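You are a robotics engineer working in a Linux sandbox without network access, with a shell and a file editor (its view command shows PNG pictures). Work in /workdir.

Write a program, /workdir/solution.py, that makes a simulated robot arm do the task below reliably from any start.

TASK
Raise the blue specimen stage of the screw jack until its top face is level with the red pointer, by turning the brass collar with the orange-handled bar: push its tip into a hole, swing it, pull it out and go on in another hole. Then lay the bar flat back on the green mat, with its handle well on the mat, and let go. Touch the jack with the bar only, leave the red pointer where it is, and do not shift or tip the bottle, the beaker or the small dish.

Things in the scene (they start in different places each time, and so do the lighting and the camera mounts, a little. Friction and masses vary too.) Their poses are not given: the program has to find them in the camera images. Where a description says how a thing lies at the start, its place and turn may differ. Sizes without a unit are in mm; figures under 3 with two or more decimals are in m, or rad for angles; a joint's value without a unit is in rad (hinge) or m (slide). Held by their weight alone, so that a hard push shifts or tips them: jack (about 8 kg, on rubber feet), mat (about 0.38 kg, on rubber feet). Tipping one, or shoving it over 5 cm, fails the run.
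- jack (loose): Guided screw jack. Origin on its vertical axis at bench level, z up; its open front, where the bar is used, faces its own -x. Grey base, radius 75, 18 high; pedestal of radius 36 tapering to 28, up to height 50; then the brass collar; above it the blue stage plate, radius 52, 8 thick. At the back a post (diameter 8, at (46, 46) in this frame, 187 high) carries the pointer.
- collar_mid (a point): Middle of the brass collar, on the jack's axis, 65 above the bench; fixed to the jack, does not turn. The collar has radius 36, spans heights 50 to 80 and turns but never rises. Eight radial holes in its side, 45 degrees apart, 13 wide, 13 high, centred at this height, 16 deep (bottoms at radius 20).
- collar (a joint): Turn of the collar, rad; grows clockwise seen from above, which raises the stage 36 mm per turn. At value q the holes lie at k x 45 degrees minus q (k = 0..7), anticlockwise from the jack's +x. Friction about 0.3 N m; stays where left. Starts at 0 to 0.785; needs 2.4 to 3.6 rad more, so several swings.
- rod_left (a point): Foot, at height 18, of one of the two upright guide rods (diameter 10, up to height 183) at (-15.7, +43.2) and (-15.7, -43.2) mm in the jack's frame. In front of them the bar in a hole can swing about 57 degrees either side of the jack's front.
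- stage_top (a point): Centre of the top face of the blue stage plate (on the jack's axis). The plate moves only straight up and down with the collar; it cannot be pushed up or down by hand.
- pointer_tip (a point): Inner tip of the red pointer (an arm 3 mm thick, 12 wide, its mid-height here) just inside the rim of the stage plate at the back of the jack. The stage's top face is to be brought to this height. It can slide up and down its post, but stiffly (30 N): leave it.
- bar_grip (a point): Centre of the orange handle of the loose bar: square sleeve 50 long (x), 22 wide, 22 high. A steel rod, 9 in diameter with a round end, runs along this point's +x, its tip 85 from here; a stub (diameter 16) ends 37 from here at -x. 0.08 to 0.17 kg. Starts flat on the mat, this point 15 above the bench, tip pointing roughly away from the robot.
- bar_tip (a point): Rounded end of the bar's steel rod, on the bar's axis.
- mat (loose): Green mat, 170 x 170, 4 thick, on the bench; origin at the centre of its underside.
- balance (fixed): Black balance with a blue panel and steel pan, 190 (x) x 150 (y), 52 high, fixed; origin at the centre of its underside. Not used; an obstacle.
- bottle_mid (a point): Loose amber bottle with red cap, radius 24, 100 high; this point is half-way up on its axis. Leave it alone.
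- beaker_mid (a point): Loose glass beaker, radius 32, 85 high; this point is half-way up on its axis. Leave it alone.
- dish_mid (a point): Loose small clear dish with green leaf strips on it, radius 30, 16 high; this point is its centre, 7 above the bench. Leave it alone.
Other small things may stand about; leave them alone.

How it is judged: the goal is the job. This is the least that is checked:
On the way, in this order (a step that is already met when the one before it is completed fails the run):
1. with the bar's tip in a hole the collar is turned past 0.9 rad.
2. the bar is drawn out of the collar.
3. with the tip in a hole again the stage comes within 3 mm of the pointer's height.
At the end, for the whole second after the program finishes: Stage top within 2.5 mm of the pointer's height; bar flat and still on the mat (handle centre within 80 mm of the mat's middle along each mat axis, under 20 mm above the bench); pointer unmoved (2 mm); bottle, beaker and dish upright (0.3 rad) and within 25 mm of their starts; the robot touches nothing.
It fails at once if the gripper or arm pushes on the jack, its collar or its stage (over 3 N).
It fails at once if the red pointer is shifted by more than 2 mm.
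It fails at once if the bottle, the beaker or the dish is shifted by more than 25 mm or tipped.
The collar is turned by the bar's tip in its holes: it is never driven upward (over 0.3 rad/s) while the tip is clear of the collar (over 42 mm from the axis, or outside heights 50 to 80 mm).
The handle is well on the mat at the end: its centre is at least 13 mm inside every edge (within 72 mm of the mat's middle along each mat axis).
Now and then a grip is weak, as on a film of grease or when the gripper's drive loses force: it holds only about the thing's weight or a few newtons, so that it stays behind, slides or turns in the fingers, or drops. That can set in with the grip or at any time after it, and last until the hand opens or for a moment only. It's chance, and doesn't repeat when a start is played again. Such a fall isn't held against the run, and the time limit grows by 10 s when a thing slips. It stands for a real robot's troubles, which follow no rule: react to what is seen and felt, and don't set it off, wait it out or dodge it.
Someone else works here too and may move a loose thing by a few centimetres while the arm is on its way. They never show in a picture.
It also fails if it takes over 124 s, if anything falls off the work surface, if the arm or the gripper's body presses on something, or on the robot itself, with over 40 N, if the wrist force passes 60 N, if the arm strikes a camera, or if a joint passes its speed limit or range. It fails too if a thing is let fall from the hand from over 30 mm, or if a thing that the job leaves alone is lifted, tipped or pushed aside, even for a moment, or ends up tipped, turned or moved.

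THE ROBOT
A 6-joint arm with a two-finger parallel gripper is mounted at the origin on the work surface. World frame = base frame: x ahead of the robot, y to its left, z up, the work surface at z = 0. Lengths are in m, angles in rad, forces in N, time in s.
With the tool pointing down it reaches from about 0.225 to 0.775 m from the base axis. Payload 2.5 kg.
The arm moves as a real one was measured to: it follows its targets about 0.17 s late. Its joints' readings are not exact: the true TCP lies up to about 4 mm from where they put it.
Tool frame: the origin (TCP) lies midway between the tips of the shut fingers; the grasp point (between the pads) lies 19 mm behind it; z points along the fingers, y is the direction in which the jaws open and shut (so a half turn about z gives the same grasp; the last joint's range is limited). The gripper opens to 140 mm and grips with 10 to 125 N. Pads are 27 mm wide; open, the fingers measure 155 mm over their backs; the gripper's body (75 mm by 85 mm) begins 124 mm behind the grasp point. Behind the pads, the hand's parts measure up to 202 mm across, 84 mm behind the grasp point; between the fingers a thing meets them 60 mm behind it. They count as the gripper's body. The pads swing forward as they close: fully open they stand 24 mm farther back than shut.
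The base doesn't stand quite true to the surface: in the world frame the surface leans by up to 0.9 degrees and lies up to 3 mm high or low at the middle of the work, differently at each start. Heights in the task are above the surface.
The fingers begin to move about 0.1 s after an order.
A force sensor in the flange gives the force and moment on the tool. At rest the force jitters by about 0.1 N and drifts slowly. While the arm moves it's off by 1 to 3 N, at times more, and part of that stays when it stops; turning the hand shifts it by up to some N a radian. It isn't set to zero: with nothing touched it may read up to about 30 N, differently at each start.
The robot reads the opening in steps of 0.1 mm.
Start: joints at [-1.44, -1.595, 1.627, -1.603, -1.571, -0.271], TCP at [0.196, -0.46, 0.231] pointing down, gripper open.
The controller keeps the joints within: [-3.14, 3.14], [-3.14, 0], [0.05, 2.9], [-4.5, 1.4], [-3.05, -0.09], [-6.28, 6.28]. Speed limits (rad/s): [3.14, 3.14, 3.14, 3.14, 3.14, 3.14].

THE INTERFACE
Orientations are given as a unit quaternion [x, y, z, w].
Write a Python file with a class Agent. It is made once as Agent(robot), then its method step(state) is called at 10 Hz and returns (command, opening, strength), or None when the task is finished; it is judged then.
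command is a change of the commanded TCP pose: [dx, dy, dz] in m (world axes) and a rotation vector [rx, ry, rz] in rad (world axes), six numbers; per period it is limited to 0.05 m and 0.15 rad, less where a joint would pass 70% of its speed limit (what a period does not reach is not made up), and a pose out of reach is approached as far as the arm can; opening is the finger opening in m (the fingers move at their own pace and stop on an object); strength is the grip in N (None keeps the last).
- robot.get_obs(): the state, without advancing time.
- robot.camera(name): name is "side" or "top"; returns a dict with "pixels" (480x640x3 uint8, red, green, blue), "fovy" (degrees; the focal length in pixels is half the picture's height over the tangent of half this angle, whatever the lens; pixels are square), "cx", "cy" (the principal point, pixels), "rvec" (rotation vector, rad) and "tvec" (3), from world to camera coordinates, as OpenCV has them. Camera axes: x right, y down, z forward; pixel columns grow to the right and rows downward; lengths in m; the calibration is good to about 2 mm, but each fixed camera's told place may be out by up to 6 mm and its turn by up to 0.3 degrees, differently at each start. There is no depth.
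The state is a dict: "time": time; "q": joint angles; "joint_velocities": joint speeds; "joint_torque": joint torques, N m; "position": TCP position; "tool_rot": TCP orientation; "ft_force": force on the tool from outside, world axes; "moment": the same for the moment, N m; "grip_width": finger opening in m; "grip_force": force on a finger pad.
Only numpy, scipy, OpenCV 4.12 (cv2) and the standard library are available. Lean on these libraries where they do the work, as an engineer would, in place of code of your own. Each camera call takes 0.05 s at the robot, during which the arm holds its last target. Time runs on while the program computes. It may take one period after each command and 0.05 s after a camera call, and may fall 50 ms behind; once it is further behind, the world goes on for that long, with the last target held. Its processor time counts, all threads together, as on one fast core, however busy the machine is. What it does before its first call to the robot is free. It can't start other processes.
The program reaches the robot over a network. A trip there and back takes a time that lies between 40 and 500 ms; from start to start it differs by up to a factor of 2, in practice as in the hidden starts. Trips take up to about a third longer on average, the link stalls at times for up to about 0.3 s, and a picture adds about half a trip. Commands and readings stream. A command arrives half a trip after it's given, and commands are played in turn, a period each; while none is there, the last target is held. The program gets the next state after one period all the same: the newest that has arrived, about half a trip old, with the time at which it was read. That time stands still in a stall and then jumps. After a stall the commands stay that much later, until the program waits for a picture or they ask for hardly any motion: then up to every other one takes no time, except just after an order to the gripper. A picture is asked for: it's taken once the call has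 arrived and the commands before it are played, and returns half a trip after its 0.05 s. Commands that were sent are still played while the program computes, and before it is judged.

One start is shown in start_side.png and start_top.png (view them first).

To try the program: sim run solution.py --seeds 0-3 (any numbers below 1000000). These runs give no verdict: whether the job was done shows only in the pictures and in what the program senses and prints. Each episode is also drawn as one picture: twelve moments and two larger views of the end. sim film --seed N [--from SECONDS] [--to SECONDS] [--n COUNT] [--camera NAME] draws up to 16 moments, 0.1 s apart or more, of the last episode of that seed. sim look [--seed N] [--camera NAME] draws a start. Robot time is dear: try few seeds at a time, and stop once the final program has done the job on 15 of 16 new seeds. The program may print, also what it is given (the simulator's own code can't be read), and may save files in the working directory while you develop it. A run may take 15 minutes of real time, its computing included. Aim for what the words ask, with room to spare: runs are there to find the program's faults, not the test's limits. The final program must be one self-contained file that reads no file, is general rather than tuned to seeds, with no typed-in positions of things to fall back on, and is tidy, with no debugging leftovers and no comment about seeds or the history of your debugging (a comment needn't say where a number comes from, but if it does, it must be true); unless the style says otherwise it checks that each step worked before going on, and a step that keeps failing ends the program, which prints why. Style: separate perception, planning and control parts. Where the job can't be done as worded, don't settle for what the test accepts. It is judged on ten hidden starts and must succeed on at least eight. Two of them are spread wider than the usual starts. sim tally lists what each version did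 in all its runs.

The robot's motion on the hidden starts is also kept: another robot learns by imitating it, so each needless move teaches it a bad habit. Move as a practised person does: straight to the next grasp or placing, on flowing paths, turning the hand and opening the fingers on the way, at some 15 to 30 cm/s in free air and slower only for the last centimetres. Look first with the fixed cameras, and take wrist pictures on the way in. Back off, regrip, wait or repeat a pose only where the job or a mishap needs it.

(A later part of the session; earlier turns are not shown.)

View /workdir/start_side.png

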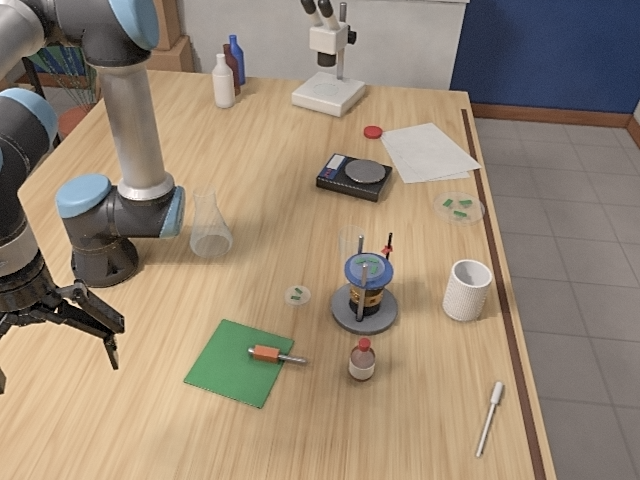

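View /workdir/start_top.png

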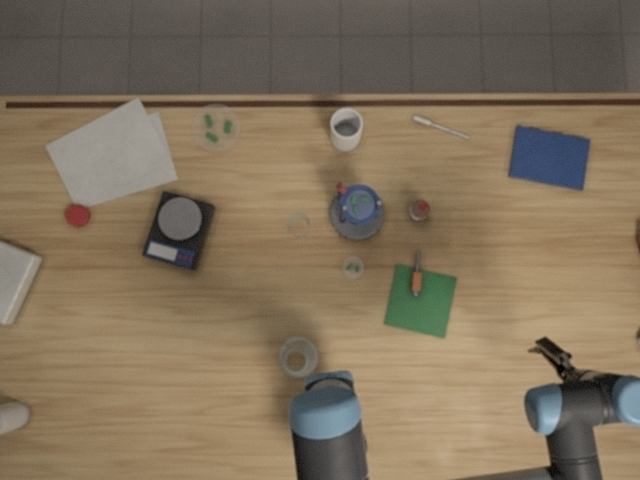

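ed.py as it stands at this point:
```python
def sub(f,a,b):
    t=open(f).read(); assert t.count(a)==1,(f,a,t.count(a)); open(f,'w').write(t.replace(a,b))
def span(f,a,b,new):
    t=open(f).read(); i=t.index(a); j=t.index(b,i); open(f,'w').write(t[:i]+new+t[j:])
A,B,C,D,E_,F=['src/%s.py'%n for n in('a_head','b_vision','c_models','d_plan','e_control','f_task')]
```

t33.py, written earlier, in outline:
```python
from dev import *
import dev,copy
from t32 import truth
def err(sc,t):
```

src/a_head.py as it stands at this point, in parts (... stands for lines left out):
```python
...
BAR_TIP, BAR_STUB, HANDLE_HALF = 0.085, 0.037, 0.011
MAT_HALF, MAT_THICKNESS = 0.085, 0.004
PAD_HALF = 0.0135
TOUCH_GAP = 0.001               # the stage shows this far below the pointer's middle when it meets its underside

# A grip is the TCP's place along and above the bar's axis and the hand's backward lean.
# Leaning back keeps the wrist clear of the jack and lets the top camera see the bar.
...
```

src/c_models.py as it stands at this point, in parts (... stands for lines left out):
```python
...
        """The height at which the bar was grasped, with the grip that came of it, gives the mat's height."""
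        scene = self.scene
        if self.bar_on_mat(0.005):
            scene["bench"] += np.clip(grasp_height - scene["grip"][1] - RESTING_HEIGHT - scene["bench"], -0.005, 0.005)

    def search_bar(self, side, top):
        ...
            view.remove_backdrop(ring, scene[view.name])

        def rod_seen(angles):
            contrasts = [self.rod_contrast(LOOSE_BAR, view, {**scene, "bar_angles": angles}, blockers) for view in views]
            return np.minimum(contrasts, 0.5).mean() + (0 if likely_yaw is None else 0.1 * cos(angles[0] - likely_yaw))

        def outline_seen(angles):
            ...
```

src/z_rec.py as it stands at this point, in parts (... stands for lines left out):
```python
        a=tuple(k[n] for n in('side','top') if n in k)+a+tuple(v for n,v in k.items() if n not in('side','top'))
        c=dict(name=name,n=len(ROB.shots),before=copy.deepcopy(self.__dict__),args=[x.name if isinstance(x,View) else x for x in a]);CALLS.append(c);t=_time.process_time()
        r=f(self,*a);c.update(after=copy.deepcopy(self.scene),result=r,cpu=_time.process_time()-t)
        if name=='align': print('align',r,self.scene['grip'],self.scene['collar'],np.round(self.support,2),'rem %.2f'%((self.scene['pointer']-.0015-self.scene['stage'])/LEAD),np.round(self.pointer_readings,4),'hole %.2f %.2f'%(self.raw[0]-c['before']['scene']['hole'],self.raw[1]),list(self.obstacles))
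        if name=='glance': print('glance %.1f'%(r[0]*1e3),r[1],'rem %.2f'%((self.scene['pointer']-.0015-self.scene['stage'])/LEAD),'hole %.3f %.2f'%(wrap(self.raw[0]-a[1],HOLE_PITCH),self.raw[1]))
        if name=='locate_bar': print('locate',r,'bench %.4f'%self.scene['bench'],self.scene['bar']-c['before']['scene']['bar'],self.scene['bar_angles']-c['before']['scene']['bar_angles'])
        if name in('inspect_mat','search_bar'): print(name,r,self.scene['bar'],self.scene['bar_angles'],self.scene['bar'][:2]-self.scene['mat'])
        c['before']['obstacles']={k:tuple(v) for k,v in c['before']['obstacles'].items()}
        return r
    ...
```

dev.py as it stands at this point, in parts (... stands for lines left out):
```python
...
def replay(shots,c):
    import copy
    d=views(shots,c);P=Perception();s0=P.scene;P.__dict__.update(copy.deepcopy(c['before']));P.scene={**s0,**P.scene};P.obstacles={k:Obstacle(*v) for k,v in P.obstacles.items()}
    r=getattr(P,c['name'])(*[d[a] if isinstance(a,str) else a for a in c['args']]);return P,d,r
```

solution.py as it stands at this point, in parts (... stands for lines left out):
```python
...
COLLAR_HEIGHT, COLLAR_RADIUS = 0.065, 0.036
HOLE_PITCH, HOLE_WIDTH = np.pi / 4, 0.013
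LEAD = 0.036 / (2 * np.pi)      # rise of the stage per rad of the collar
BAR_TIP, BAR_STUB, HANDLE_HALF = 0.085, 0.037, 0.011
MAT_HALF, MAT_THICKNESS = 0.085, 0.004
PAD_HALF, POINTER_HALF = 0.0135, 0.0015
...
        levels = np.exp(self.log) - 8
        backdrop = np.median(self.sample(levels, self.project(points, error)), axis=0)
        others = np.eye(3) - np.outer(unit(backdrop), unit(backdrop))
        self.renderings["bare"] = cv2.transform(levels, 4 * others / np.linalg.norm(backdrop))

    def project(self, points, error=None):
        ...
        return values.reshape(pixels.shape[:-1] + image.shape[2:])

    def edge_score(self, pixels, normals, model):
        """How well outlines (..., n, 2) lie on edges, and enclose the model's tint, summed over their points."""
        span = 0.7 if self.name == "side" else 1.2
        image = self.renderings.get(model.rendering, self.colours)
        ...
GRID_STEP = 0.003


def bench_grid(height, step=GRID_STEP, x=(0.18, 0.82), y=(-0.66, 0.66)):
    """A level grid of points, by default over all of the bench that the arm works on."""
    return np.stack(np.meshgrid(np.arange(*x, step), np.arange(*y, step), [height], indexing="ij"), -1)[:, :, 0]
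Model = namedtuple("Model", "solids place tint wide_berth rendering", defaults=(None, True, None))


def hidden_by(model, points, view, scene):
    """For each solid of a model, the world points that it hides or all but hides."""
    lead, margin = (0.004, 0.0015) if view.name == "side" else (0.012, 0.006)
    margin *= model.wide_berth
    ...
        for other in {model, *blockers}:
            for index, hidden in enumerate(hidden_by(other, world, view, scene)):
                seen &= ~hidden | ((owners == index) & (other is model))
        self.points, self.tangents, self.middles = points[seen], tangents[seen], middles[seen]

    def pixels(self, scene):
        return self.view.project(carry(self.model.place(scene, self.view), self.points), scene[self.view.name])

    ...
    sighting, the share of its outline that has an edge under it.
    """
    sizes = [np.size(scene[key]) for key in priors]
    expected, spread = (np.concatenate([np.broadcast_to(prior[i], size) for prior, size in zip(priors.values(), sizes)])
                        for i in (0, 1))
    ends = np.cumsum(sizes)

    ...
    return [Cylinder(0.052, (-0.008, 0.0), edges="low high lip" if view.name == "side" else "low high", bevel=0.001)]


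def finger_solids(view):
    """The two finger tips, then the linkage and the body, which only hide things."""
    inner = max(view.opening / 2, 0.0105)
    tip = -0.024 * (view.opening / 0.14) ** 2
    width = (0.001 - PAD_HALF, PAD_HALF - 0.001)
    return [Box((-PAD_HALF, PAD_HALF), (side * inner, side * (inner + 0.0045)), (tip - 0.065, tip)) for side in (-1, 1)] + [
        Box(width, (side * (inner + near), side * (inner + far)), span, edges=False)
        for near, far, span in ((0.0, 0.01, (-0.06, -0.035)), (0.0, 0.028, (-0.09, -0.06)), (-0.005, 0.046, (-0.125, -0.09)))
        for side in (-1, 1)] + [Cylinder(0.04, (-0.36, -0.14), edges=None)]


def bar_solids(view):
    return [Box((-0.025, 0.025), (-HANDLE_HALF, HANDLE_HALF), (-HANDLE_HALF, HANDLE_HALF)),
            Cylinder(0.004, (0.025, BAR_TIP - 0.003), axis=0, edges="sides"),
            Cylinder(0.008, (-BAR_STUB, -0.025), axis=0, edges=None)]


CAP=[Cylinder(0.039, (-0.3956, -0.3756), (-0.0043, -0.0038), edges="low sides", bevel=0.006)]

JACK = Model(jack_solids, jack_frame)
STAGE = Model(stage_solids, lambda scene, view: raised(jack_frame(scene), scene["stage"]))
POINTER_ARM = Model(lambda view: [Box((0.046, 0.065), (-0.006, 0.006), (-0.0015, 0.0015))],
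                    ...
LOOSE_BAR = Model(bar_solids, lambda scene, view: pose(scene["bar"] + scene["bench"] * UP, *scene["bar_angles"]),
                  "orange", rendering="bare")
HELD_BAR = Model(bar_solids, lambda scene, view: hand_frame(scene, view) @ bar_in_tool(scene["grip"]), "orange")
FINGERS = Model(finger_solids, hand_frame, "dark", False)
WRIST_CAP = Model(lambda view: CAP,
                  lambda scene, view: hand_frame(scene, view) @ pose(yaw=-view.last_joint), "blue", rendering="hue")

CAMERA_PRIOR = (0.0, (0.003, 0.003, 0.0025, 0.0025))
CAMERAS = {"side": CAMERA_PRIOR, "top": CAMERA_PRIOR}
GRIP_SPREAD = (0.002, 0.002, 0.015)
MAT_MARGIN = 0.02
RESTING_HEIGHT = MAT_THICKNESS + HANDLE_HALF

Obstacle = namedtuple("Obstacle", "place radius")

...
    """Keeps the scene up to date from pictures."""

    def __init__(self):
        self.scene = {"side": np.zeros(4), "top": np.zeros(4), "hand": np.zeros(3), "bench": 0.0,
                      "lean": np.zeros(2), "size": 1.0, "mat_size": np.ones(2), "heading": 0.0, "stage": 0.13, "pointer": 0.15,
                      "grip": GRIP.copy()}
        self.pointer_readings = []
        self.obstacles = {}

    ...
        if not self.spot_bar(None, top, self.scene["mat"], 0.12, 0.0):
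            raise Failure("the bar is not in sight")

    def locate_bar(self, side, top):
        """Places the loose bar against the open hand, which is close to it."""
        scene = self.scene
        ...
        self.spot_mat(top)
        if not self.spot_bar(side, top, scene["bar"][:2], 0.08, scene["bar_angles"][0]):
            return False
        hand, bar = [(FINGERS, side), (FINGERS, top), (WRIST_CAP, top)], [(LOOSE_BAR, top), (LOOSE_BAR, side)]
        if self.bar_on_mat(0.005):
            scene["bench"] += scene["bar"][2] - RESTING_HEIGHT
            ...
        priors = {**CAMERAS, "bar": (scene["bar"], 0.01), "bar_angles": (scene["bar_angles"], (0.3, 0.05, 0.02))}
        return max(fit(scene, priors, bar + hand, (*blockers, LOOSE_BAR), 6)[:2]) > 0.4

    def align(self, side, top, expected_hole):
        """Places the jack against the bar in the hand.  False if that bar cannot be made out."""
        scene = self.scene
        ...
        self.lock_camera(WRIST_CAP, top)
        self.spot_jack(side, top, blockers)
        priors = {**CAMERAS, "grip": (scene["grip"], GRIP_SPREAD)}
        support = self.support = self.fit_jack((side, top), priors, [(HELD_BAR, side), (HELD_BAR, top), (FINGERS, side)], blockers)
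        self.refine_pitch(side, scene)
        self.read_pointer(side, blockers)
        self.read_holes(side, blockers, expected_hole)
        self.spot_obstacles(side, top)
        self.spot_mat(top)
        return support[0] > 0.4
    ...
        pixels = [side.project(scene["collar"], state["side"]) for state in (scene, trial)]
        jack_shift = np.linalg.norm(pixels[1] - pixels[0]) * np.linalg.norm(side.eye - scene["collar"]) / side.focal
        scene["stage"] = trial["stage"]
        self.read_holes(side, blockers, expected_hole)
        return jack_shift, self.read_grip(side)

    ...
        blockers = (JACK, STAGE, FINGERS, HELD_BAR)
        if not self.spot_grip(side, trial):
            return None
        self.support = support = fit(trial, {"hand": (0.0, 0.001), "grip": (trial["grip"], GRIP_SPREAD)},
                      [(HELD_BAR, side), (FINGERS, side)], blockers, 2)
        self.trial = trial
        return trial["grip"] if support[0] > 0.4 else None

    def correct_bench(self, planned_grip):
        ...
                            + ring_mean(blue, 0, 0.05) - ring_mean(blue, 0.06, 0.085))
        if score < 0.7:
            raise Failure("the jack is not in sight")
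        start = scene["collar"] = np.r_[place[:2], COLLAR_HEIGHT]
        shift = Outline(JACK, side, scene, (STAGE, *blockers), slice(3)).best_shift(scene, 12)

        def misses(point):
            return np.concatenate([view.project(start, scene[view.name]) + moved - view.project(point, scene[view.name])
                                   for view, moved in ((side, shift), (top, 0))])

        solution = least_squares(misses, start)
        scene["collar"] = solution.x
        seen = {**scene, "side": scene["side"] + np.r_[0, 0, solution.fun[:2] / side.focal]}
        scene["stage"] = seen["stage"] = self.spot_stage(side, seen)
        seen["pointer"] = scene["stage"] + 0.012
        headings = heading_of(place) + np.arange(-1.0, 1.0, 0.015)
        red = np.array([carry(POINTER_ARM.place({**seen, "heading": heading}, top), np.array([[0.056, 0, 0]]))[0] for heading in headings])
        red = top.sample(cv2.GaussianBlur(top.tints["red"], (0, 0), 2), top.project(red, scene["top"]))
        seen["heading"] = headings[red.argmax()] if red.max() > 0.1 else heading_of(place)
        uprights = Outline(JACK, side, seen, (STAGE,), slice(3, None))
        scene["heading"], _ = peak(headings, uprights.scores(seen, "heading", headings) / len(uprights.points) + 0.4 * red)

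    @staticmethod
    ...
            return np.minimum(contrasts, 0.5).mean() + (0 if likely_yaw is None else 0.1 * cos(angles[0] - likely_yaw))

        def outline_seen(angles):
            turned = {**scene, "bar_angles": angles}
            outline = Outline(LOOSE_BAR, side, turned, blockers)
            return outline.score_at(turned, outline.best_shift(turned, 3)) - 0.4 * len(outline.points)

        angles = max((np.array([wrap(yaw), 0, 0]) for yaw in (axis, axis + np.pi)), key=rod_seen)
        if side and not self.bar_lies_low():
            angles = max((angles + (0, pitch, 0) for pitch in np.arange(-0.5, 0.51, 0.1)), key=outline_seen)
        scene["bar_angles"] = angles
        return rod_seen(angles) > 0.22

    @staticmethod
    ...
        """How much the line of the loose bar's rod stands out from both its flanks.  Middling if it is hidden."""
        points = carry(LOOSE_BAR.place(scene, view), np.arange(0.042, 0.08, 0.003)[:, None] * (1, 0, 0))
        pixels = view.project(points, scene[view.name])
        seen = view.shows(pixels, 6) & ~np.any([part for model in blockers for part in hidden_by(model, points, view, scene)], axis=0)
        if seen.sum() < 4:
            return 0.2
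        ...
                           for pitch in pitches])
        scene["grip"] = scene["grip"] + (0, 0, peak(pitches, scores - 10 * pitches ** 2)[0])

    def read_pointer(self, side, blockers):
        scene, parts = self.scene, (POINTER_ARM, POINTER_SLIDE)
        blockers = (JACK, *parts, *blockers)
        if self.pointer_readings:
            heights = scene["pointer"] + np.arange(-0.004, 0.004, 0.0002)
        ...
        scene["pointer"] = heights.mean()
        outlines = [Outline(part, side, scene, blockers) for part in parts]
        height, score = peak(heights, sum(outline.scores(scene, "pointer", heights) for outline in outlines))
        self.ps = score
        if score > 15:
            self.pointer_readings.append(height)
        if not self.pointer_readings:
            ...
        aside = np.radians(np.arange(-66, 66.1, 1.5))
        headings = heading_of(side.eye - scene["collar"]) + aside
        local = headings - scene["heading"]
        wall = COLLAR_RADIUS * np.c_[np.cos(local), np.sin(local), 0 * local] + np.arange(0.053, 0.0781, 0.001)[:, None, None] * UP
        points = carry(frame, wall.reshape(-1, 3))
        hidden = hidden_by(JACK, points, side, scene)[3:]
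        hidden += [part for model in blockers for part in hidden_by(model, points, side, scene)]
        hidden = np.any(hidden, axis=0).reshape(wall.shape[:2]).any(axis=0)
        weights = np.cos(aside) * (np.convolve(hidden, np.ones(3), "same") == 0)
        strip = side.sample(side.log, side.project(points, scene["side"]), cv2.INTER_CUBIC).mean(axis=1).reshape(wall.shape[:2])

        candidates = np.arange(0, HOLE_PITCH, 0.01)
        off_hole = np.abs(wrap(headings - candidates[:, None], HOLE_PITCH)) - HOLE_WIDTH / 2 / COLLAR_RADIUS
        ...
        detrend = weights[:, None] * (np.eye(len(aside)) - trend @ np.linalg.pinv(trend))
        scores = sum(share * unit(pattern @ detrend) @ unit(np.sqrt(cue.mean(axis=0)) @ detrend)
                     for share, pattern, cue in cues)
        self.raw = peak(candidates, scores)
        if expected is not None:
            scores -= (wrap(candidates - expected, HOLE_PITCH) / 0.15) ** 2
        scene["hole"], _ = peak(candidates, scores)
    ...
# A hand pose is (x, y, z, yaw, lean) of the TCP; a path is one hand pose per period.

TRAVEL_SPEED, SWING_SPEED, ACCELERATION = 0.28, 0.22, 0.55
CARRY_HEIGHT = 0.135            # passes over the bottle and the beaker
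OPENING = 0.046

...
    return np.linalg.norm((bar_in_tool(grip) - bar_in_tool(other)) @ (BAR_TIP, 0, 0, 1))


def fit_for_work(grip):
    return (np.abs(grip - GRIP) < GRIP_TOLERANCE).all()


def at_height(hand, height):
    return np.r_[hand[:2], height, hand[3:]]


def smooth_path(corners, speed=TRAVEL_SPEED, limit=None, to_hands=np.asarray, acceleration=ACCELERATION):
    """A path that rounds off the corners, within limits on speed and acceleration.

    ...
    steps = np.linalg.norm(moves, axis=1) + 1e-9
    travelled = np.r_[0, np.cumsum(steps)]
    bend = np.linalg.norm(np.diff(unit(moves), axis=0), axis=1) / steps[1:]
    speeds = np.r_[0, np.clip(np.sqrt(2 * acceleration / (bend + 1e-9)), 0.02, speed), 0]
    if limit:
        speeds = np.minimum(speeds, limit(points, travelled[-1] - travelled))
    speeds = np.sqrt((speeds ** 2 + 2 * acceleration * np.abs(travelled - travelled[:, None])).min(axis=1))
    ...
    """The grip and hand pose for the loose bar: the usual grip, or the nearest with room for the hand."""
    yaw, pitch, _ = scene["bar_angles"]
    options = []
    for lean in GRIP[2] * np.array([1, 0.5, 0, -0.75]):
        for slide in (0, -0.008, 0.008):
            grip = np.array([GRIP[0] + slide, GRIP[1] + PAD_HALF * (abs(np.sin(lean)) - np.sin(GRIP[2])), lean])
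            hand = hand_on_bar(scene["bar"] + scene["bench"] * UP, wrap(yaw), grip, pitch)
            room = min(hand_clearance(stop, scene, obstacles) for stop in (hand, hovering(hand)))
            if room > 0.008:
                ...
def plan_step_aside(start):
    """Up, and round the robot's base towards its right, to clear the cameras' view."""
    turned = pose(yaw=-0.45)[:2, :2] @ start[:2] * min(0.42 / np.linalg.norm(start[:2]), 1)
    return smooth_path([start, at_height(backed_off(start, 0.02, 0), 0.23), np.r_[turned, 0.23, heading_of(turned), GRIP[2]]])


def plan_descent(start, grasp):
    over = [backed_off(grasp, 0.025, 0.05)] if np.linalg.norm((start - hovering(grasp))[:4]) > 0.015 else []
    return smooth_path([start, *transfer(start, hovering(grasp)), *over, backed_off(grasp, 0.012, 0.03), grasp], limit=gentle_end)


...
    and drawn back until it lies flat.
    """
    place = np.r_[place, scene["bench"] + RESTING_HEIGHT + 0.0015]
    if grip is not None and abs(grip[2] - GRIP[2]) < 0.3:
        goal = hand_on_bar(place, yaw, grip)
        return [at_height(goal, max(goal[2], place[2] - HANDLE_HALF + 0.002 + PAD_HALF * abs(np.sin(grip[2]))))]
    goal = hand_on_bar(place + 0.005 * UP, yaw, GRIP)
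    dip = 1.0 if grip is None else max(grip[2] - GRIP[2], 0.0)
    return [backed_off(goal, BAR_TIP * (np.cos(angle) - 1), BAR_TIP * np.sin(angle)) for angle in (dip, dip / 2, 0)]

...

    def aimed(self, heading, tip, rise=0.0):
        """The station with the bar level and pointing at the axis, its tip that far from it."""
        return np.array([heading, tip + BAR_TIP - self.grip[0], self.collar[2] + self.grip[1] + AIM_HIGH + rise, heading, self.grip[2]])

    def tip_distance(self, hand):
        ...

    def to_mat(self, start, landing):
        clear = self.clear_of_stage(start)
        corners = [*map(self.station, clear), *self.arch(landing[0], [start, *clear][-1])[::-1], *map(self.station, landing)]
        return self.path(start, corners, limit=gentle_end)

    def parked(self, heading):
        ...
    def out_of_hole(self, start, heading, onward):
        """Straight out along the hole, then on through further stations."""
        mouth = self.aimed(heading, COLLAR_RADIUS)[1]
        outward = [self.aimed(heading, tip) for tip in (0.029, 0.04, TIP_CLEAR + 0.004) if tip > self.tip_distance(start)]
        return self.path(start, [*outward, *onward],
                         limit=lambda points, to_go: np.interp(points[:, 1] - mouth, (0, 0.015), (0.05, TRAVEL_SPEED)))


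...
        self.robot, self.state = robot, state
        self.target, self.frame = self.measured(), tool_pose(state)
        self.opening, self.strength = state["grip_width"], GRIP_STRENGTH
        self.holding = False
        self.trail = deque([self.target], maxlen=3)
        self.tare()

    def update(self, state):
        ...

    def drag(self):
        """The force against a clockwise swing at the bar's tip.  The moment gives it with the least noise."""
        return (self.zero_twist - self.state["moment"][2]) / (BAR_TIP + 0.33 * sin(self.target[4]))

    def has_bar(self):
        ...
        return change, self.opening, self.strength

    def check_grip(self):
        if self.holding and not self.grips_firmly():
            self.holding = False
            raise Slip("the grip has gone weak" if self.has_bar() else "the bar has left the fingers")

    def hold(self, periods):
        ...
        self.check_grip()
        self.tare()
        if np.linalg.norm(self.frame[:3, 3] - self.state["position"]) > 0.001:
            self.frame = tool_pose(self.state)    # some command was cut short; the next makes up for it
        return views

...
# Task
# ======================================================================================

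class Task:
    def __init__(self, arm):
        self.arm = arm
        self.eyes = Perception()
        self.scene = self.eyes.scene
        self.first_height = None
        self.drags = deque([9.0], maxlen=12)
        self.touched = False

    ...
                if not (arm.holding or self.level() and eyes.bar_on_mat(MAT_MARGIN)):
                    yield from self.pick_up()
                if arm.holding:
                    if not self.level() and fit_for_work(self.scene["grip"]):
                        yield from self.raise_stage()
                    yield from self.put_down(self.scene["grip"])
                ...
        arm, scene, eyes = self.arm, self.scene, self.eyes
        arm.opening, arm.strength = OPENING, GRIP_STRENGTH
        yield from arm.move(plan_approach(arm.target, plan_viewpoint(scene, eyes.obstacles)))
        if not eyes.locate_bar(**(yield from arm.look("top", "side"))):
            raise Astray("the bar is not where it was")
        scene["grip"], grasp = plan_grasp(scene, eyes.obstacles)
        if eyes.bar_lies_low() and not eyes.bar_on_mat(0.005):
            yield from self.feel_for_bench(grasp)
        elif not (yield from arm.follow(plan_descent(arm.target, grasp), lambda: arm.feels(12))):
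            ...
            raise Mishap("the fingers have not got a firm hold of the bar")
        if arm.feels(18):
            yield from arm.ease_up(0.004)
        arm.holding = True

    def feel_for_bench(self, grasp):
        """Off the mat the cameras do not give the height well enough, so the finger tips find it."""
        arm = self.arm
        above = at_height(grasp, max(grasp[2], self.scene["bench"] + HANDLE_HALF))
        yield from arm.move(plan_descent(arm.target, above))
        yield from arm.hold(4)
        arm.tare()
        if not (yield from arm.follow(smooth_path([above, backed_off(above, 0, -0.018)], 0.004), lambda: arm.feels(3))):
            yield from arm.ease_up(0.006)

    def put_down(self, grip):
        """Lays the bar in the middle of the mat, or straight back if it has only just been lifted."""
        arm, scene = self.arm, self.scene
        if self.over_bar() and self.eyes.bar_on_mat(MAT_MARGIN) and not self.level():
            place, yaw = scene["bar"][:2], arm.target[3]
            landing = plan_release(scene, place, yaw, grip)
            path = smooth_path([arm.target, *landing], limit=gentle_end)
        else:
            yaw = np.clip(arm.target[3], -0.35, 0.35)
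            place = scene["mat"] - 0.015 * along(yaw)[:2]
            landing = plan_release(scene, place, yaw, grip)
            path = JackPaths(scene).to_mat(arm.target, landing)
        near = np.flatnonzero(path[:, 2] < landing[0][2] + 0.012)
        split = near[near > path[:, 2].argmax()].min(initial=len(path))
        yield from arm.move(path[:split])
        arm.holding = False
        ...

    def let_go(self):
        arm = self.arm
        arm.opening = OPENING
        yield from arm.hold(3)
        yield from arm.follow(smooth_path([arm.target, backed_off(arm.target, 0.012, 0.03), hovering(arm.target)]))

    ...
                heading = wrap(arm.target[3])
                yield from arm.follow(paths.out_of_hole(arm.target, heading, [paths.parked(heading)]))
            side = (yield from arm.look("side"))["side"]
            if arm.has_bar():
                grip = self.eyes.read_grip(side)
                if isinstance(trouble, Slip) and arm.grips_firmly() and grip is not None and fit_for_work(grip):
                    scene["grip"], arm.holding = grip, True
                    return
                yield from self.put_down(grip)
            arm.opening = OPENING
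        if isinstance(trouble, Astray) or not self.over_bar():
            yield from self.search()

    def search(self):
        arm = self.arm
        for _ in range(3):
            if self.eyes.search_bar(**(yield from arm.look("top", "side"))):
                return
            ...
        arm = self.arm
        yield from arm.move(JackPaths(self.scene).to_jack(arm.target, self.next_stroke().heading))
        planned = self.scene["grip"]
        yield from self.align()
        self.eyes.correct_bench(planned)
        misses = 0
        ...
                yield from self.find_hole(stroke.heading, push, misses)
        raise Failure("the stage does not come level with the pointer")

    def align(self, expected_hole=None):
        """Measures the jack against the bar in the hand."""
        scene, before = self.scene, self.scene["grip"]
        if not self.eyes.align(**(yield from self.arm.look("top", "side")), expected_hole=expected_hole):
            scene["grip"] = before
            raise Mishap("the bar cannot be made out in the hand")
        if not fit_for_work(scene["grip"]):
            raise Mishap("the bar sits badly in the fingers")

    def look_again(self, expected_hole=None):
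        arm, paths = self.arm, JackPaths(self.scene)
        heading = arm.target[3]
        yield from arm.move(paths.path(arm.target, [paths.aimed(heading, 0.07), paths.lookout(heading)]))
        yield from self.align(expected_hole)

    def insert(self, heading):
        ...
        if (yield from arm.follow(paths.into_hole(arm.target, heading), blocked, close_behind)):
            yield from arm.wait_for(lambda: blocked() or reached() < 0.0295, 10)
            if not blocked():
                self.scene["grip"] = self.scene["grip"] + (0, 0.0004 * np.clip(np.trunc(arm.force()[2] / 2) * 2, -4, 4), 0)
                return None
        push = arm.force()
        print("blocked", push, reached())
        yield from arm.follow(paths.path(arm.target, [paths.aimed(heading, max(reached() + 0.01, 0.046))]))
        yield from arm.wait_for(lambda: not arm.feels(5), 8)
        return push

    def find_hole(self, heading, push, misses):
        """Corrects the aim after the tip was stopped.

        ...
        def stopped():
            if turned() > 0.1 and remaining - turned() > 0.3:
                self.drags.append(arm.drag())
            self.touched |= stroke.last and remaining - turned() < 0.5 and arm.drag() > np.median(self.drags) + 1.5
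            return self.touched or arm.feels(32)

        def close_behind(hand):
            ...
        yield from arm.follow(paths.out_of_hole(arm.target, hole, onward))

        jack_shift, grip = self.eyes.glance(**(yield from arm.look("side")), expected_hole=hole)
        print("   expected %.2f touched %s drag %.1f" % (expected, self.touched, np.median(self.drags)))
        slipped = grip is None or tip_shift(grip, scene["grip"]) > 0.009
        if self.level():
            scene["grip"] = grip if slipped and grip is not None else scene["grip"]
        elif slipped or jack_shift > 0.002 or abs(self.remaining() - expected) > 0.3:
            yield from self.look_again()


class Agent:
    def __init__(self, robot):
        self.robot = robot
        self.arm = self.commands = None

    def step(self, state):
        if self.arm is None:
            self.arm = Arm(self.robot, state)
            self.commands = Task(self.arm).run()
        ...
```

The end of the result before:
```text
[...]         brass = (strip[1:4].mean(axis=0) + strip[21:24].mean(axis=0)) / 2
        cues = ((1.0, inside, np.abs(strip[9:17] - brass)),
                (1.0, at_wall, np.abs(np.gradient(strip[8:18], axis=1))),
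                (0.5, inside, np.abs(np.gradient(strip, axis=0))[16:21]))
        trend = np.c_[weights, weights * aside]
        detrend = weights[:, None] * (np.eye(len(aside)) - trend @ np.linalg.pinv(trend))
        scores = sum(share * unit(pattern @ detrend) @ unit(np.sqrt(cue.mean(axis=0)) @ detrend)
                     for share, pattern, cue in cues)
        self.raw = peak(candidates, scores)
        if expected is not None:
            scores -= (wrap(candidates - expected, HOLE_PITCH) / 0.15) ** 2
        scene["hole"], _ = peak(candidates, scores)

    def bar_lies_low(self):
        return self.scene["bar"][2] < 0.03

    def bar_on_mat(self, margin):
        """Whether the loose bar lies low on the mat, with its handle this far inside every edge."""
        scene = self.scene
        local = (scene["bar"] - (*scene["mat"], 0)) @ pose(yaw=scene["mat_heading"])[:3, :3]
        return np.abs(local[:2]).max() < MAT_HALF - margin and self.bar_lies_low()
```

```bash
cd /workdir && cat > t38.py <<'E'
from dev import *
L=[l for s in(12,18,19,21,22,23,26) if s!=180 for l in run(s)[0][::3]]
T=np.array([toolof(l) for l in L]);Q=np.array([l['q'] for l in L])
def res(x):
    w=T[:,:3,3]-x[0]*T[:,:3,2];return wrap(np.arctan2(w[:,1],w[:,0])-np.arcsin(x[1]/np.hypot(w[:,0],w[:,1]))+x[2]-Q[:,0])
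r=least_squares(res,[.35,.133,0]);print(r.x,np.abs(r.fun).max())
w=T[:,:3,3]-r.x[0]*T[:,:3,2];R=np.hypot(w[:,0],w[:,1])
for i in np.argsort(R)[:40:5]: print(R[i].round(3),w[i].round(3),Q[i].round(2),L[i]['tag'])
yaw=np.arctan2(T[:,1,0],T[:,0,0]);e=wrap(Q[:,5]-(Q[:,0]-yaw));print(np.percentile(e,[0,50,100]))
print(Q.min(0),Q.max(0))
E
python3 t38.py
```

```text
[0.3439 0.134  0.    ] 4.440892098500626e-16
0.181 [0.174 0.05  0.402] [-0.55 -2.61  2.63 -1.89 -1.28 -0.74] raise_stage/insert/follow
0.189 [0.182 0.052 0.398] [-0.51 -2.55  2.63 -1.97 -1.3  -0.69] raise_stage/insert/follow
0.197 [0.19  0.054 0.389] [-0.47 -2.49  2.65 -2.06 -1.31 -0.66] raise_stage/find_hole/look_again/align/look/hold
0.207 [0.199 0.056 0.384] [-0.43 -2.41  2.66 -2.15 -1.32 -0.62] raise_stage/insert/follow
0.222 [0.214 0.059 0.377] [-0.38 -2.31  2.66 -2.26 -1.34 -0.57] raise_stage/insert/follow
0.233 [0.14  0.185 0.438] [ 0.31 -2.32  2.5  -2.1  -1.67  0.25] raise_stage/move/follow
0.236 [0.228 0.061 0.372] [-0.34 -2.21  2.65 -2.36 -1.35 -0.54] raise_stage/insert/follow
0.237 [0.225 0.073 0.372] [-0.29 -2.2   2.65 -2.39 -1.38 -0.45] raise_stage/insert/follow
[-0.0378  0.0067  0.0459]
[-1.4403 -2.6089  1.5184 -2.6313 -1.9315 -1.9292] [ 0.9049 -1.033   2.6634 -1.5671 -1.1803  1.2773]
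```

```bash
cd /workdir && python3 - <<'E'
from ed import *
# ---- head
sub(A,"BAR_TIP, BAR_STUB, HANDLE_HALF","TOUCH_GAP = 0.001               # in pictures, how far the stage is below the pointer's middle when they touch\nBAR_TIP, BAR_STUB, HANDLE_HALF")
sub(A,"TOUCH_GAP = 0.001               # the stage shows this far below the pointer's middle when it meets its underside\n","RESTING_HEIGHT = MAT_THICKNESS + HANDLE_HALF\n")
sub(A,"""Lengths are in m""","""The pointer overhangs the stage, so the stage is raised until it is felt to touch the pointer's
underside, and no further.

Lengths are in m""")
sub(C,"RESTING_HEIGHT = MAT_THICKNESS + HANDLE_HALF\n","")
# ---- vision
sub(B,"y=(-0.66, 0.66)","y=(-0.69, 0.69)")
sub(B,'''        self.points, self.tangents, self.middles = points[seen], tangents[seen], middles[seen]
''','''        self.points, self.tangents, self.middles = points[seen], tangents[seen], middles[seen]
        self.support = 0.0
''')
sub(B,'''        """How well outlines (..., n, 2) lie on edges, and enclose the model's tint, summed over their points."""''','''        """How well outlines (..., n, 2) lie on edges and enclose the model's tint, summed over their points."""''')
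sub(B,'''def hidden_by(model, points, view, scene):
    """For each solid of a model, the world points that it hides or all but hides."""''','''def hidden_by(model, points, view, scene):
    """For each solid of a model, which of the world points it hides or all but hides."""''')
sub(B,'''    expected, spread = (np.concatenate([np.broadcast_to(prior[i], size) for prior, size in zip(priors.values(), sizes)])
                        for i in (0, 1))''','''    expected, spread = np.hstack([[np.broadcast_to(part, size) for part in prior]
                                  for prior, size in zip(priors.values(), sizes)])''')
sub(B,'''        self.renderings["bare"] =''','''        self.renderings["bare"] =''')
# ---- models
span(C,'def finger_solids','def bar_solids','''def finger_solids(view):
    """The two finger tips, then the linkage and the body, which only hide things."""
    inner = max(view.opening / 2, 0.0105)
    tip = -0.024 * (view.opening / 0.14) ** 2
    tips = [Box((-PAD_HALF, PAD_HALF), (side * inner, side * (inner + 0.0045)), (tip - 0.065, tip)) for side in (-1, 1)]
    links = ((0.0, 0.01, (-0.06, -0.035)), (0.0, 0.028, (-0.09, -0.06)), (-0.005, 0.046, (-0.125, -0.09)))
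    linkage = [Box((-0.0125, 0.0125), (side * (inner + near), side * (inner + far)), span, edges=False)
               for near, far, span in links for side in (-1, 1)]
    return [*tips, *linkage, Cylinder(0.04, (-0.36, -0.14), edges=None)]


def cap_solids(view):
    """The blue cap on top of the arm's wrist."""
    return [Cylinder(0.039, (-0.3956, -0.3756), (-0.0043, -0.0038), edges="low sides", bevel=0.006)]


''')
span(C,'CAP=[','JACK = Model','')
sub(C,"Model(lambda view: CAP,\n                  lambda scene, view: hand_frame(scene, view) @ pose(yaw=-view.last_joint), \"blue\", rendering=\"hue\")","Model(cap_solids, lambda scene, view: hand_frame(scene, view) @ pose(yaw=-view.last_joint),\n                  \"blue\", rendering=\"hue\")")
sub(C,'"dark", False)','"dark", wide_berth=False)')
span(C,'        self.scene = {"side"','        self.pointer_readings = []','''        self.scene = {"side": np.zeros(4), "top": np.zeros(4), "hand": np.zeros(3), "grip": GRIP.copy(),
                      "bench": 0.0, "lean": np.zeros(2), "size": 1.0, "mat_size": np.ones(2),
                      "heading": 0.0, "stage": 0.0, "pointer": 0.0}
        self.sure_of_height = False
''')
sub(C,'''        start = scene["collar"] = np.r_[place[:2], COLLAR_HEIGHT]
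''','''        start = scene["collar"] = np.r_[place[:2], COLLAR_HEIGHT]
        scene["stage"] = scene["stage"] or STAGE_RANGE[0] + 0.015
''') if False else None
sub(C,'"stage": 0.0, "pointer": 0.0}','"stage": 0.13}')
span(C,'        hand, bar = [(FINGERS','    def align','''        hand = [(FINGERS, side), (FINGERS, top), (WRIST_CAP, top)]
        bar = [(LOOSE_BAR, top), (LOOSE_BAR, side)]
        if not self.bar_on_mat(0.005):
            self.sure_of_height = not self.bar_lies_low()
            priors = {**CAMERAS, "bar": (scene["bar"], 0.01), "bar_angles": (scene["bar_angles"], (0.3, 0.05, 0.02))}
            return max(fit(scene, priors, bar + hand, (*blockers, LOOSE_BAR), 6)[:2]) > 0.4

        scene["bench"] += scene["bar"][2] - RESTING_HEIGHT
        priors = {**CAMERAS, "bench": (0.0, 0.005), "lean": (0.0, 0.007), "mat": (scene["mat"], 0.01),
                  "mat_heading": (scene["mat_heading"], 0.1), "mat_size": (1.0, 0.015)}
        support = fit(scene, priors, [(MAT, side), (MAT, top), *hand], (*blockers, LOOSE_BAR), 6)
        self.sure_of_height = support[0] > 0.15 and support[2] > 0.45
        priors = {"bar": ((*scene["bar"][:2], RESTING_HEIGHT), (0.01, 0.01, 1e-5)),
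                  "bar_angles": (scene["bar_angles"], (0.3, 1e-4, 1e-4))}
        return max(fit(scene, priors, bar, blockers, 6)) > 0.4

''')
sub(C,'''        support = self.support = self.fit_jack((side, top), priors, [(HELD_BAR, side), (HELD_BAR, top), (FINGERS, side)], blockers)''','''        support = self.fit_jack((side, top), priors, [(HELD_BAR, side), (HELD_BAR, top), (FINGERS, side)], blockers)''')
span(C,'        self.support = support = fit(trial','        return trial["grip"]','''        priors = {"hand": (0.0, 0.001), "grip": (trial["grip"], GRIP_SPREAD)}
        support = fit(trial, priors, [(HELD_BAR, side), (FINGERS, side)], blockers, 2)
''')
sub(C,'''            scene["bench"] += np.clip(grasp_height - scene["grip"][1] - RESTING_HEIGHT - scene["bench"], -0.005, 0.005)''','''            felt = grasp_height - scene["grip"][1] - RESTING_HEIGHT
            scene["bench"] += np.clip(felt - scene["bench"], -0.005, 0.005)''')
span(C,'        seen["pointer"] = scene','        uprights =','''        headings = heading_of(place) + np.arange(-1.0, 1.0, 0.015)
        pointers = np.array([carry(pose(start, heading + np.pi / 4), np.array([[0.056, 0, 0.075]]))[0]
                             for heading in headings])
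        red = top.sample(cv2.GaussianBlur(top.tints["red"], (0, 0), 2), top.project(pointers, scene["top"]))
        seen["heading"] = headings[red.argmax()] if red.max() > 0.1 else heading_of(place)
''')
sub(C,'''        pointers = np.array([carry(pose(start, heading + np.pi / 4), np.array([[0.056, 0, 0.075]]))[0]
                             for heading in headings])''','''        height = scene["stage"] + 0.012 - COLLAR_HEIGHT
        pointers = scene["collar"] + height * UP + [0.056 * along(heading + np.pi / 4) for heading in headings]''')
sub(C,'''        scene["heading"], _ = peak(headings, uprights.scores(seen, "heading", headings) / len(uprights.points) + 0.4 * red)''','''        scores = uprights.scores(seen, "heading", headings) / len(uprights.points)
        scene["heading"], _ = peak(headings, scores + 0.4 * red)''')
sub(C,'''            return np.concatenate([view.project(start, scene[view.name]) + moved - view.project(point, scene[view.name])
                                   for view, moved in ((side, shift), (top, 0))])''','''            return np.hstack([view.project(start, scene[view.name]) + moved - view.project(point, scene[view.name])
                              for view, moved in ((side, shift), (top, 0))])''')
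sub(C,'''            contrasts = [self.rod_contrast(LOOSE_BAR, view, {**scene, "bar_angles": angles}, blockers) for view in views]
            return np.minimum(contrasts, 0.5).mean() + (0 if likely_yaw is None else 0.1 * cos(angles[0] - likely_yaw))''','''            turned = {**scene, "bar_angles": angles}
            contrast = np.mean([min(self.rod_contrast(LOOSE_BAR, view, turned, blockers), 0.5) for view in views])
            return contrast + (0 if likely_yaw is None else 0.1 * cos(angles[0] - likely_yaw))''')
sub(C,"return rod_seen(angles) > 0.22","return likely_yaw is not None or rod_seen(angles) > 0.22")
sub(C,'''        seen = view.shows(pixels, 6) & ~np.any([part for model in blockers for part in hidden_by(model, points, view, scene)], axis=0)''','''        hidden = [part for model in blockers for part in hidden_by(model, points, view, scene)]
        seen = view.shows(pixels, 6) & ~np.any(hidden, axis=0)''')
sub(C,"        self.ps = score\n","")
sub(C,"        self.raw = peak(candidates, scores)\n","")
sub(C,'''        wall = COLLAR_RADIUS * np.c_[np.cos(local), np.sin(local), 0 * local] + np.arange(0.053, 0.0781, 0.001)[:, None, None] * UP''','''        heights = np.arange(0.053, 0.0781, 0.001)
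        wall = COLLAR_RADIUS * np.c_[np.cos(local), np.sin(local), 0 * local] + heights[:, None, None] * UP''')
sub(C,'''        strip = side.sample(side.log, side.project(points, scene["side"]), cv2.INTER_CUBIC).mean(axis=1).reshape(wall.shape[:2])''','''        strip = side.sample(side.log, side.project(points, scene["side"]), cv2.INTER_CUBIC)
        strip = strip.mean(axis=1).reshape(wall.shape[:2])''')
sub(C,'''    def read_pointer(self, side, blockers):
''','''    def read_pointer(self, side, blockers):
        """The pointer's height: the mean of all good readings so far."""
''')
# ---- planning
sub(D,"CARRY_HEIGHT = 0.135 ","JOINT_SPEED = 1.7               # well short of the speed at which commands are cut\nWRIST_LENGTH, SHOULDER_OFFSET = 0.344, 0.134\nCARRY_HEIGHT = 0.135 ")
sub(D,'''def fit_for_work(grip):
    return (np.abs(grip - GRIP) < GRIP_TOLERANCE).all()
''','''def grip_with_lean(lean, slide=0.0):
    """The grip that keeps the pads' low corner as far above the mat as the usual one does."""
    return np.array([GRIP[0] + slide, GRIP[1] + PAD_HALF * (abs(sin(lean)) - sin(GRIP[2])), lean])


def working_lean(scene):
    """The hand leans less at a jack that stands close, or the wrist would come too near the robot's base."""
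    return np.interp(np.linalg.norm(scene["collar"][:2]), (0.45, 0.52), (0.4 * GRIP[2], GRIP[2]))


def fit_for_work(grip, scene):
    return (np.abs(grip - grip_with_lean(working_lean(scene))) < GRIP_TOLERANCE).all()
''')
sub(D,'''def smooth_path(''','''def joint_turns(hands):
    """For each step of a path, the turn of the first or the last joint, whichever is greater."""
    yaw = hands[:, 3]
    wrist = hands[:, :2].T - WRIST_LENGTH * np.sin(hands[:, 4]) * [np.cos(yaw), np.sin(yaw)]
    first = heading_of(wrist) - np.arcsin(np.minimum(SHOULDER_OFFSET / np.hypot(*wrist), 0.99))
    return np.abs(np.diff([first, first - yaw])).max(axis=0)


def smooth_path(''')
sub(D,'''    speeds = np.r_[0, np.clip(np.sqrt(2 * acceleration / (bend + 1e-9)), 0.02, speed), 0]
''','''    speeds = np.minimum(np.sqrt(2 * acceleration / (bend + 1e-9)),
                        (JOINT_SPEED * steps / (joint_turns(hands) + 1e-12))[1:])
    speeds = np.r_[0, np.minimum(np.maximum(speeds, 0.02), speed), 0]
''')
sub(D,'''    for lean in GRIP[2] * np.array([1, 0.5, 0, -0.75]):
        for slide in (0, -0.008, 0.008):
            grip = np.array([GRIP[0] + slide, GRIP[1] + PAD_HALF * (abs(np.sin(lean)) - np.sin(GRIP[2])), lean])
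''','''    for lean in (working_lean(scene), 0.4 * GRIP[2], 0.0, -0.75 * GRIP[2]):
        for slide in (0, -0.008, 0.008):
            grip = grip_with_lean(lean, slide)
''')
sub(D,'''    return smooth_path([start, at_height(backed_off(start, 0.02, 0), 0.23), np.r_[turned, 0.23, heading_of(turned), GRIP[2]]])''','''    aside = np.r_[turned, 0.23, heading_of(turned), 0.0]
    return smooth_path([start, at_height(backed_off(start, 0.02, 0), 0.23), aside])''')
sub(D,'''    return smooth_path([start, *transfer(start, hovering(grasp)), *over, backed_off(grasp, 0.012, 0.03), grasp], limit=gentle_end)''','''    corners = [start, *transfer(start, hovering(grasp)), *over, backed_off(grasp, 0.012, 0.03), grasp]
    return smooth_path(corners, limit=gentle_end)''')
sub(D,"abs(grip[2] - GRIP[2]) < 0.3:","grip[2] < GRIP[2] + 0.3:")
sub(D,"max(grip[2] - GRIP[2], 0.0)","grip[2] - GRIP[2]")
sub(D,'''        return np.array([heading, tip + BAR_TIP - self.grip[0], self.collar[2] + self.grip[1] + AIM_HIGH + rise, heading, self.grip[2]])''','''        ahead, above, lean = self.grip
        return np.array([heading, tip + BAR_TIP - ahead, self.collar[2] + above + AIM_HIGH + rise, heading, lean])''')
sub(D,'''        corners = [*map(self.station, clear), *self.arch(landing[0], [start, *clear][-1])[::-1], *map(self.station, landing)]
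        return self.path(start, corners, limit=gentle_end)''','''        arch = self.arch(landing[0], [start, *clear][-1])[::-1]
        return self.path(start, [*map(self.station, clear), *arch, *map(self.station, landing)], limit=gentle_end)''')
sub(D,'''        outward = [self.aimed(heading, tip) for tip in (0.029, 0.04, TIP_CLEAR + 0.004) if tip > self.tip_distance(start)]
        return self.path(start, [*outward, *onward],
                         limit=lambda points, to_go: np.interp(points[:, 1] - mouth, (0, 0.015), (0.05, TRAVEL_SPEED)))''','''        tips = [tip for tip in (0.029, 0.04, TIP_CLEAR + 0.004) if tip > self.tip_distance(start)]
        return self.path(start, [self.aimed(heading, tip) for tip in tips] + onward, limit=lambda points, to_go:
                         np.interp(points[:, 1] - mouth, (0, 0.015), (0.05, TRAVEL_SPEED)))''')
# ---- control
sub(E_,'''        self.holding = False
        self.trail''','''        self.holding = False
        self.weak_will_do = False
        self.trail''')
sub(E_,"if self.holding and not self.grips_firmly():","if self.holding and not (self.has_bar() if self.weak_will_do else self.grips_firmly()):")
sub(E_,"(BAR_TIP + 0.33 * sin","(BAR_TIP + WRIST_LENGTH * sin")
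sub(E_,'''            self.frame = tool_pose(self.state)    # some command was cut short; the next makes up for it''','''            self.frame = tool_pose(self.state)    # a command was cut short; the next one makes up for it''')
# ---- task
sub(F,'fit_for_work(self.scene["grip"])','fit_for_work(self.scene["grip"], self.scene)')
sub(F,'fit_for_work(scene["grip"])','fit_for_work(scene["grip"], scene)')
sub(F,"if eyes.bar_lies_low() and not eyes.bar_on_mat(0.005):","if not eyes.sure_of_height:")
sub(F,"        arm.holding = True\n\n    def feel","        arm.holding, arm.weak_will_do = True, False\n\n    def feel")
span(F,'    def feel_for_bench','    def put_down','''    def feel_for_bench(self, grasp):
        """Finds the height for a grasp with the finger tips, where the pictures have not given it."""
        arm = self.arm
        above = at_height(grasp, max(grasp[2], self.scene["bench"] + HANDLE_HALF) + 0.003)
        yield from arm.move(plan_descent(arm.target, above))
        yield from arm.hold(4)
        arm.tare()
        sinking = smooth_path([above, backed_off(above, 0, -0.022)], 0.004)
        if not (yield from arm.follow(sinking, lambda: arm.feels(3))):
            yield from arm.ease_up(0.007)

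''')
span(F,'        if self.over_bar() and self.eyes','        near = np','''        if self.over_bar() and self.eyes.bar_on_mat(MAT_MARGIN) and not self.level():
            place, yaw = scene["bar"][:2], arm.target[3]
        else:
            yaw = np.clip(arm.target[3], -0.35, 0.35)
            place = scene["mat"] - 0.015 * along(yaw)[:2]
        landing = plan_release(scene, place, yaw, grip)
        if np.linalg.norm(arm.target[:2] - place) < 0.07 and abs(arm.target[3] - yaw) < 0.5:
            path = smooth_path([arm.target, *landing], limit=gentle_end)
        else:
            path = JackPaths(scene).to_mat(arm.target, landing)
''')
span(F,'            if arm.has_bar():\n                grip','            arm.opening = OPENING\n        if isinstance','''            if arm.has_bar():
                grip = self.eyes.read_grip(side)
                held_well = arm.grips_firmly() and grip is not None and fit_for_work(grip, scene)
                if isinstance(trouble, Slip) and held_well:
                    scene["grip"], arm.holding, arm.weak_will_do = grip, True, False
                    return
                arm.holding = arm.weak_will_do = True
                yield from self.put_down(grip)
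''')
sub(F,'''                self.scene["grip"] = self.scene["grip"] + (0, 0.0004 * np.clip(np.trunc(arm.force()[2] / 2) * 2, -4, 4), 0)
''','''                self.centre_height(arm.force()[2])
''')
sub(F,'''        print("blocked", push, reached())
''','')
sub(F,'''    def find_hole''','''    def centre_height(self, lift):
        """A tip that has rubbed on the hole's floor or roof is aimed higher or lower next time."""
        if abs(lift) > 2.5:
            self.scene["grip"] = self.scene["grip"] + (0, 0.0015 * np.sign(lift), 0)

    def find_hole''')
sub(F,'''            self.touched |= stroke.last and remaining - turned() < 0.5 and arm.drag() > np.median(self.drags) + 1.5
''','''            if stroke.last and remaining - turned() < 0.5 and arm.drag() > np.median(self.drags) + TOUCH_DRAG:
                self.touched = True
''')
sub(F,'''class Task:
    def __init__''','''USUAL_DRAG, TOUCH_DRAG = 9.0, 1.5    # N at the bar's tip: to turn the collar, and the rise that means touch


class Task:
    """The steps of the job, as generators of commands."""

    def __init__''')
sub(F,"deque([9.0]","deque([USUAL_DRAG]")
span(F,'        print("   expected','class Agent','''        slipped = grip is None or tip_shift(grip, scene["grip"]) > 0.009
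        if jack_shift > 0.0025 or abs(self.remaining() - expected) > 0.35 or slipped and not self.level():
            yield from self.look_again()
        elif slipped and grip is not None:
            scene["grip"] = grip


''')
sub(F,'''    def align(self, expected_hole=None):''','''    def align(self):''')
sub(F,'''"side")), expected_hole=expected_hole):''','''"side"))):''')
sub(F,'''    def look_again(self, expected_hole=None):''','''    def look_again(self):''')
sub(F,"self.align(expected_hole)","self.align()")
sub(C,"def align(self, side, top, expected_hole):","def align(self, side, top):")
sub(C,'''        self.read_holes(side, blockers, expected_hole)
        self.spot_obstacles''','''        self.read_holes(side, blockers)
        self.spot_obstacles''')
sub(F,'''        if self.arm is None:''','''        if self.arm is None:''')
t=open('src/z_rec.py').read()
a=t.index("        if name=='align'");b=t.index("        if name in('inspect_mat'")
t=t[:a]+'''        rem=(self.scene['pointer']-TOUCH_GAP-self.scene['stage'])/LEAD;bs=c['before']['scene']
        if name=='align': print('align',r,self.scene['grip'],self.scene['collar'],'rem %.2f'%rem,list(self.obstacles))
        if name=='glance': print('glance %.1f'%(r[0]*1e3),r[1],'rem %.2f exp %.2f'%(rem,(bs['pointer']-TOUCH_GAP-bs['stage'])/LEAD),'hole %.3f'%wrap(self.scene['hole']-a[1],HOLE_PITCH))
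        if name=='locate_bar': print('locate',r,self.sure_of_height,'bench %.4f'%self.scene['bench'],self.scene['bar'],self.scene['bar']-bs['bar'],self.scene['bar_angles'][0].round(2))
'''+t[b:]+'''
_fh=Task.find_hole
def _f(s,h,p,m):
    print('blocked',p.round(1));return _fh(s,h,p,m)
Task.find_hole=_f
'''
open('src/z_rec.py','w').write(t)
sub('dev.py',"for a in c['args']]);return","for a in (c['args'][:2] if c['name']=='align' else c['args'])]);return")
E
cat src/[a-f]_*.py > solution.py; awk 'length>120{print FILENAME": "FNR": "length}' solution.py; python3 -m pyflakes solution.py 2>&1 | head; python3 -c "
from t33 import *
ev('now')
for s in range(16):
    vs=first(s);P=Perception();P.survey(*vs);print('%.2f'%P.scene['heading'],end=' ')
for s in (5,6,7,9,10,11,13,14,15,16,17,18,19,20,21,22,23,24,25,26):
    log,shots,calls=run(s);c=[c for c in calls if c['name']=='locate_bar'][0];P,d,r=replay(shots,c);Q,d,_=replay(shots,calls[0]);print(s,r,P.sure_of_height,'%.3f'%(Q.scene['heading']-calls[0]['after']['heading']),end=' | ')
"
```

```text
solution.py: 1133: 121
now        z [ 3.1 -1.3  0.4  0.9 -0.9  1.5  5.4 -0.7  0.1 -1.7 -0.3  0.3  0.8] 0.6+-1.9 
           y [-2.6 -0.7  0.6 -2.   2.1  0.5 -2.7  0.  -0.   0.5  1.9 -0.3  1.9] -0.0+-1.6
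-0.30 -0.29 -0.25 0.05 -0.26 -0.14 -0.08 -0.17 0.23 0.17 -0.22 -0.29 -0.25 -0.15 0.22 -0.28 5 True True -0.000 | 6 True True -0.000 | 7 True True -0.000 | 9 True True 0.000 | 10 True True -0.001 | 11 True True 0.000 | 13 True True -0.000 | 14 True True 0.001 | 15 True True -0.000 | 16 True True 0.000 | 17 True True 0.000 | 18 True True 0.000 | 19 True True 0.000 | 20 True True 0.000 | 21 True True -0.002 | 22 True True -0.000 | 23 True True 0.000 | 24 True True -0.000 | 25 True True 0.000 | 26 True True 0.000 |
```

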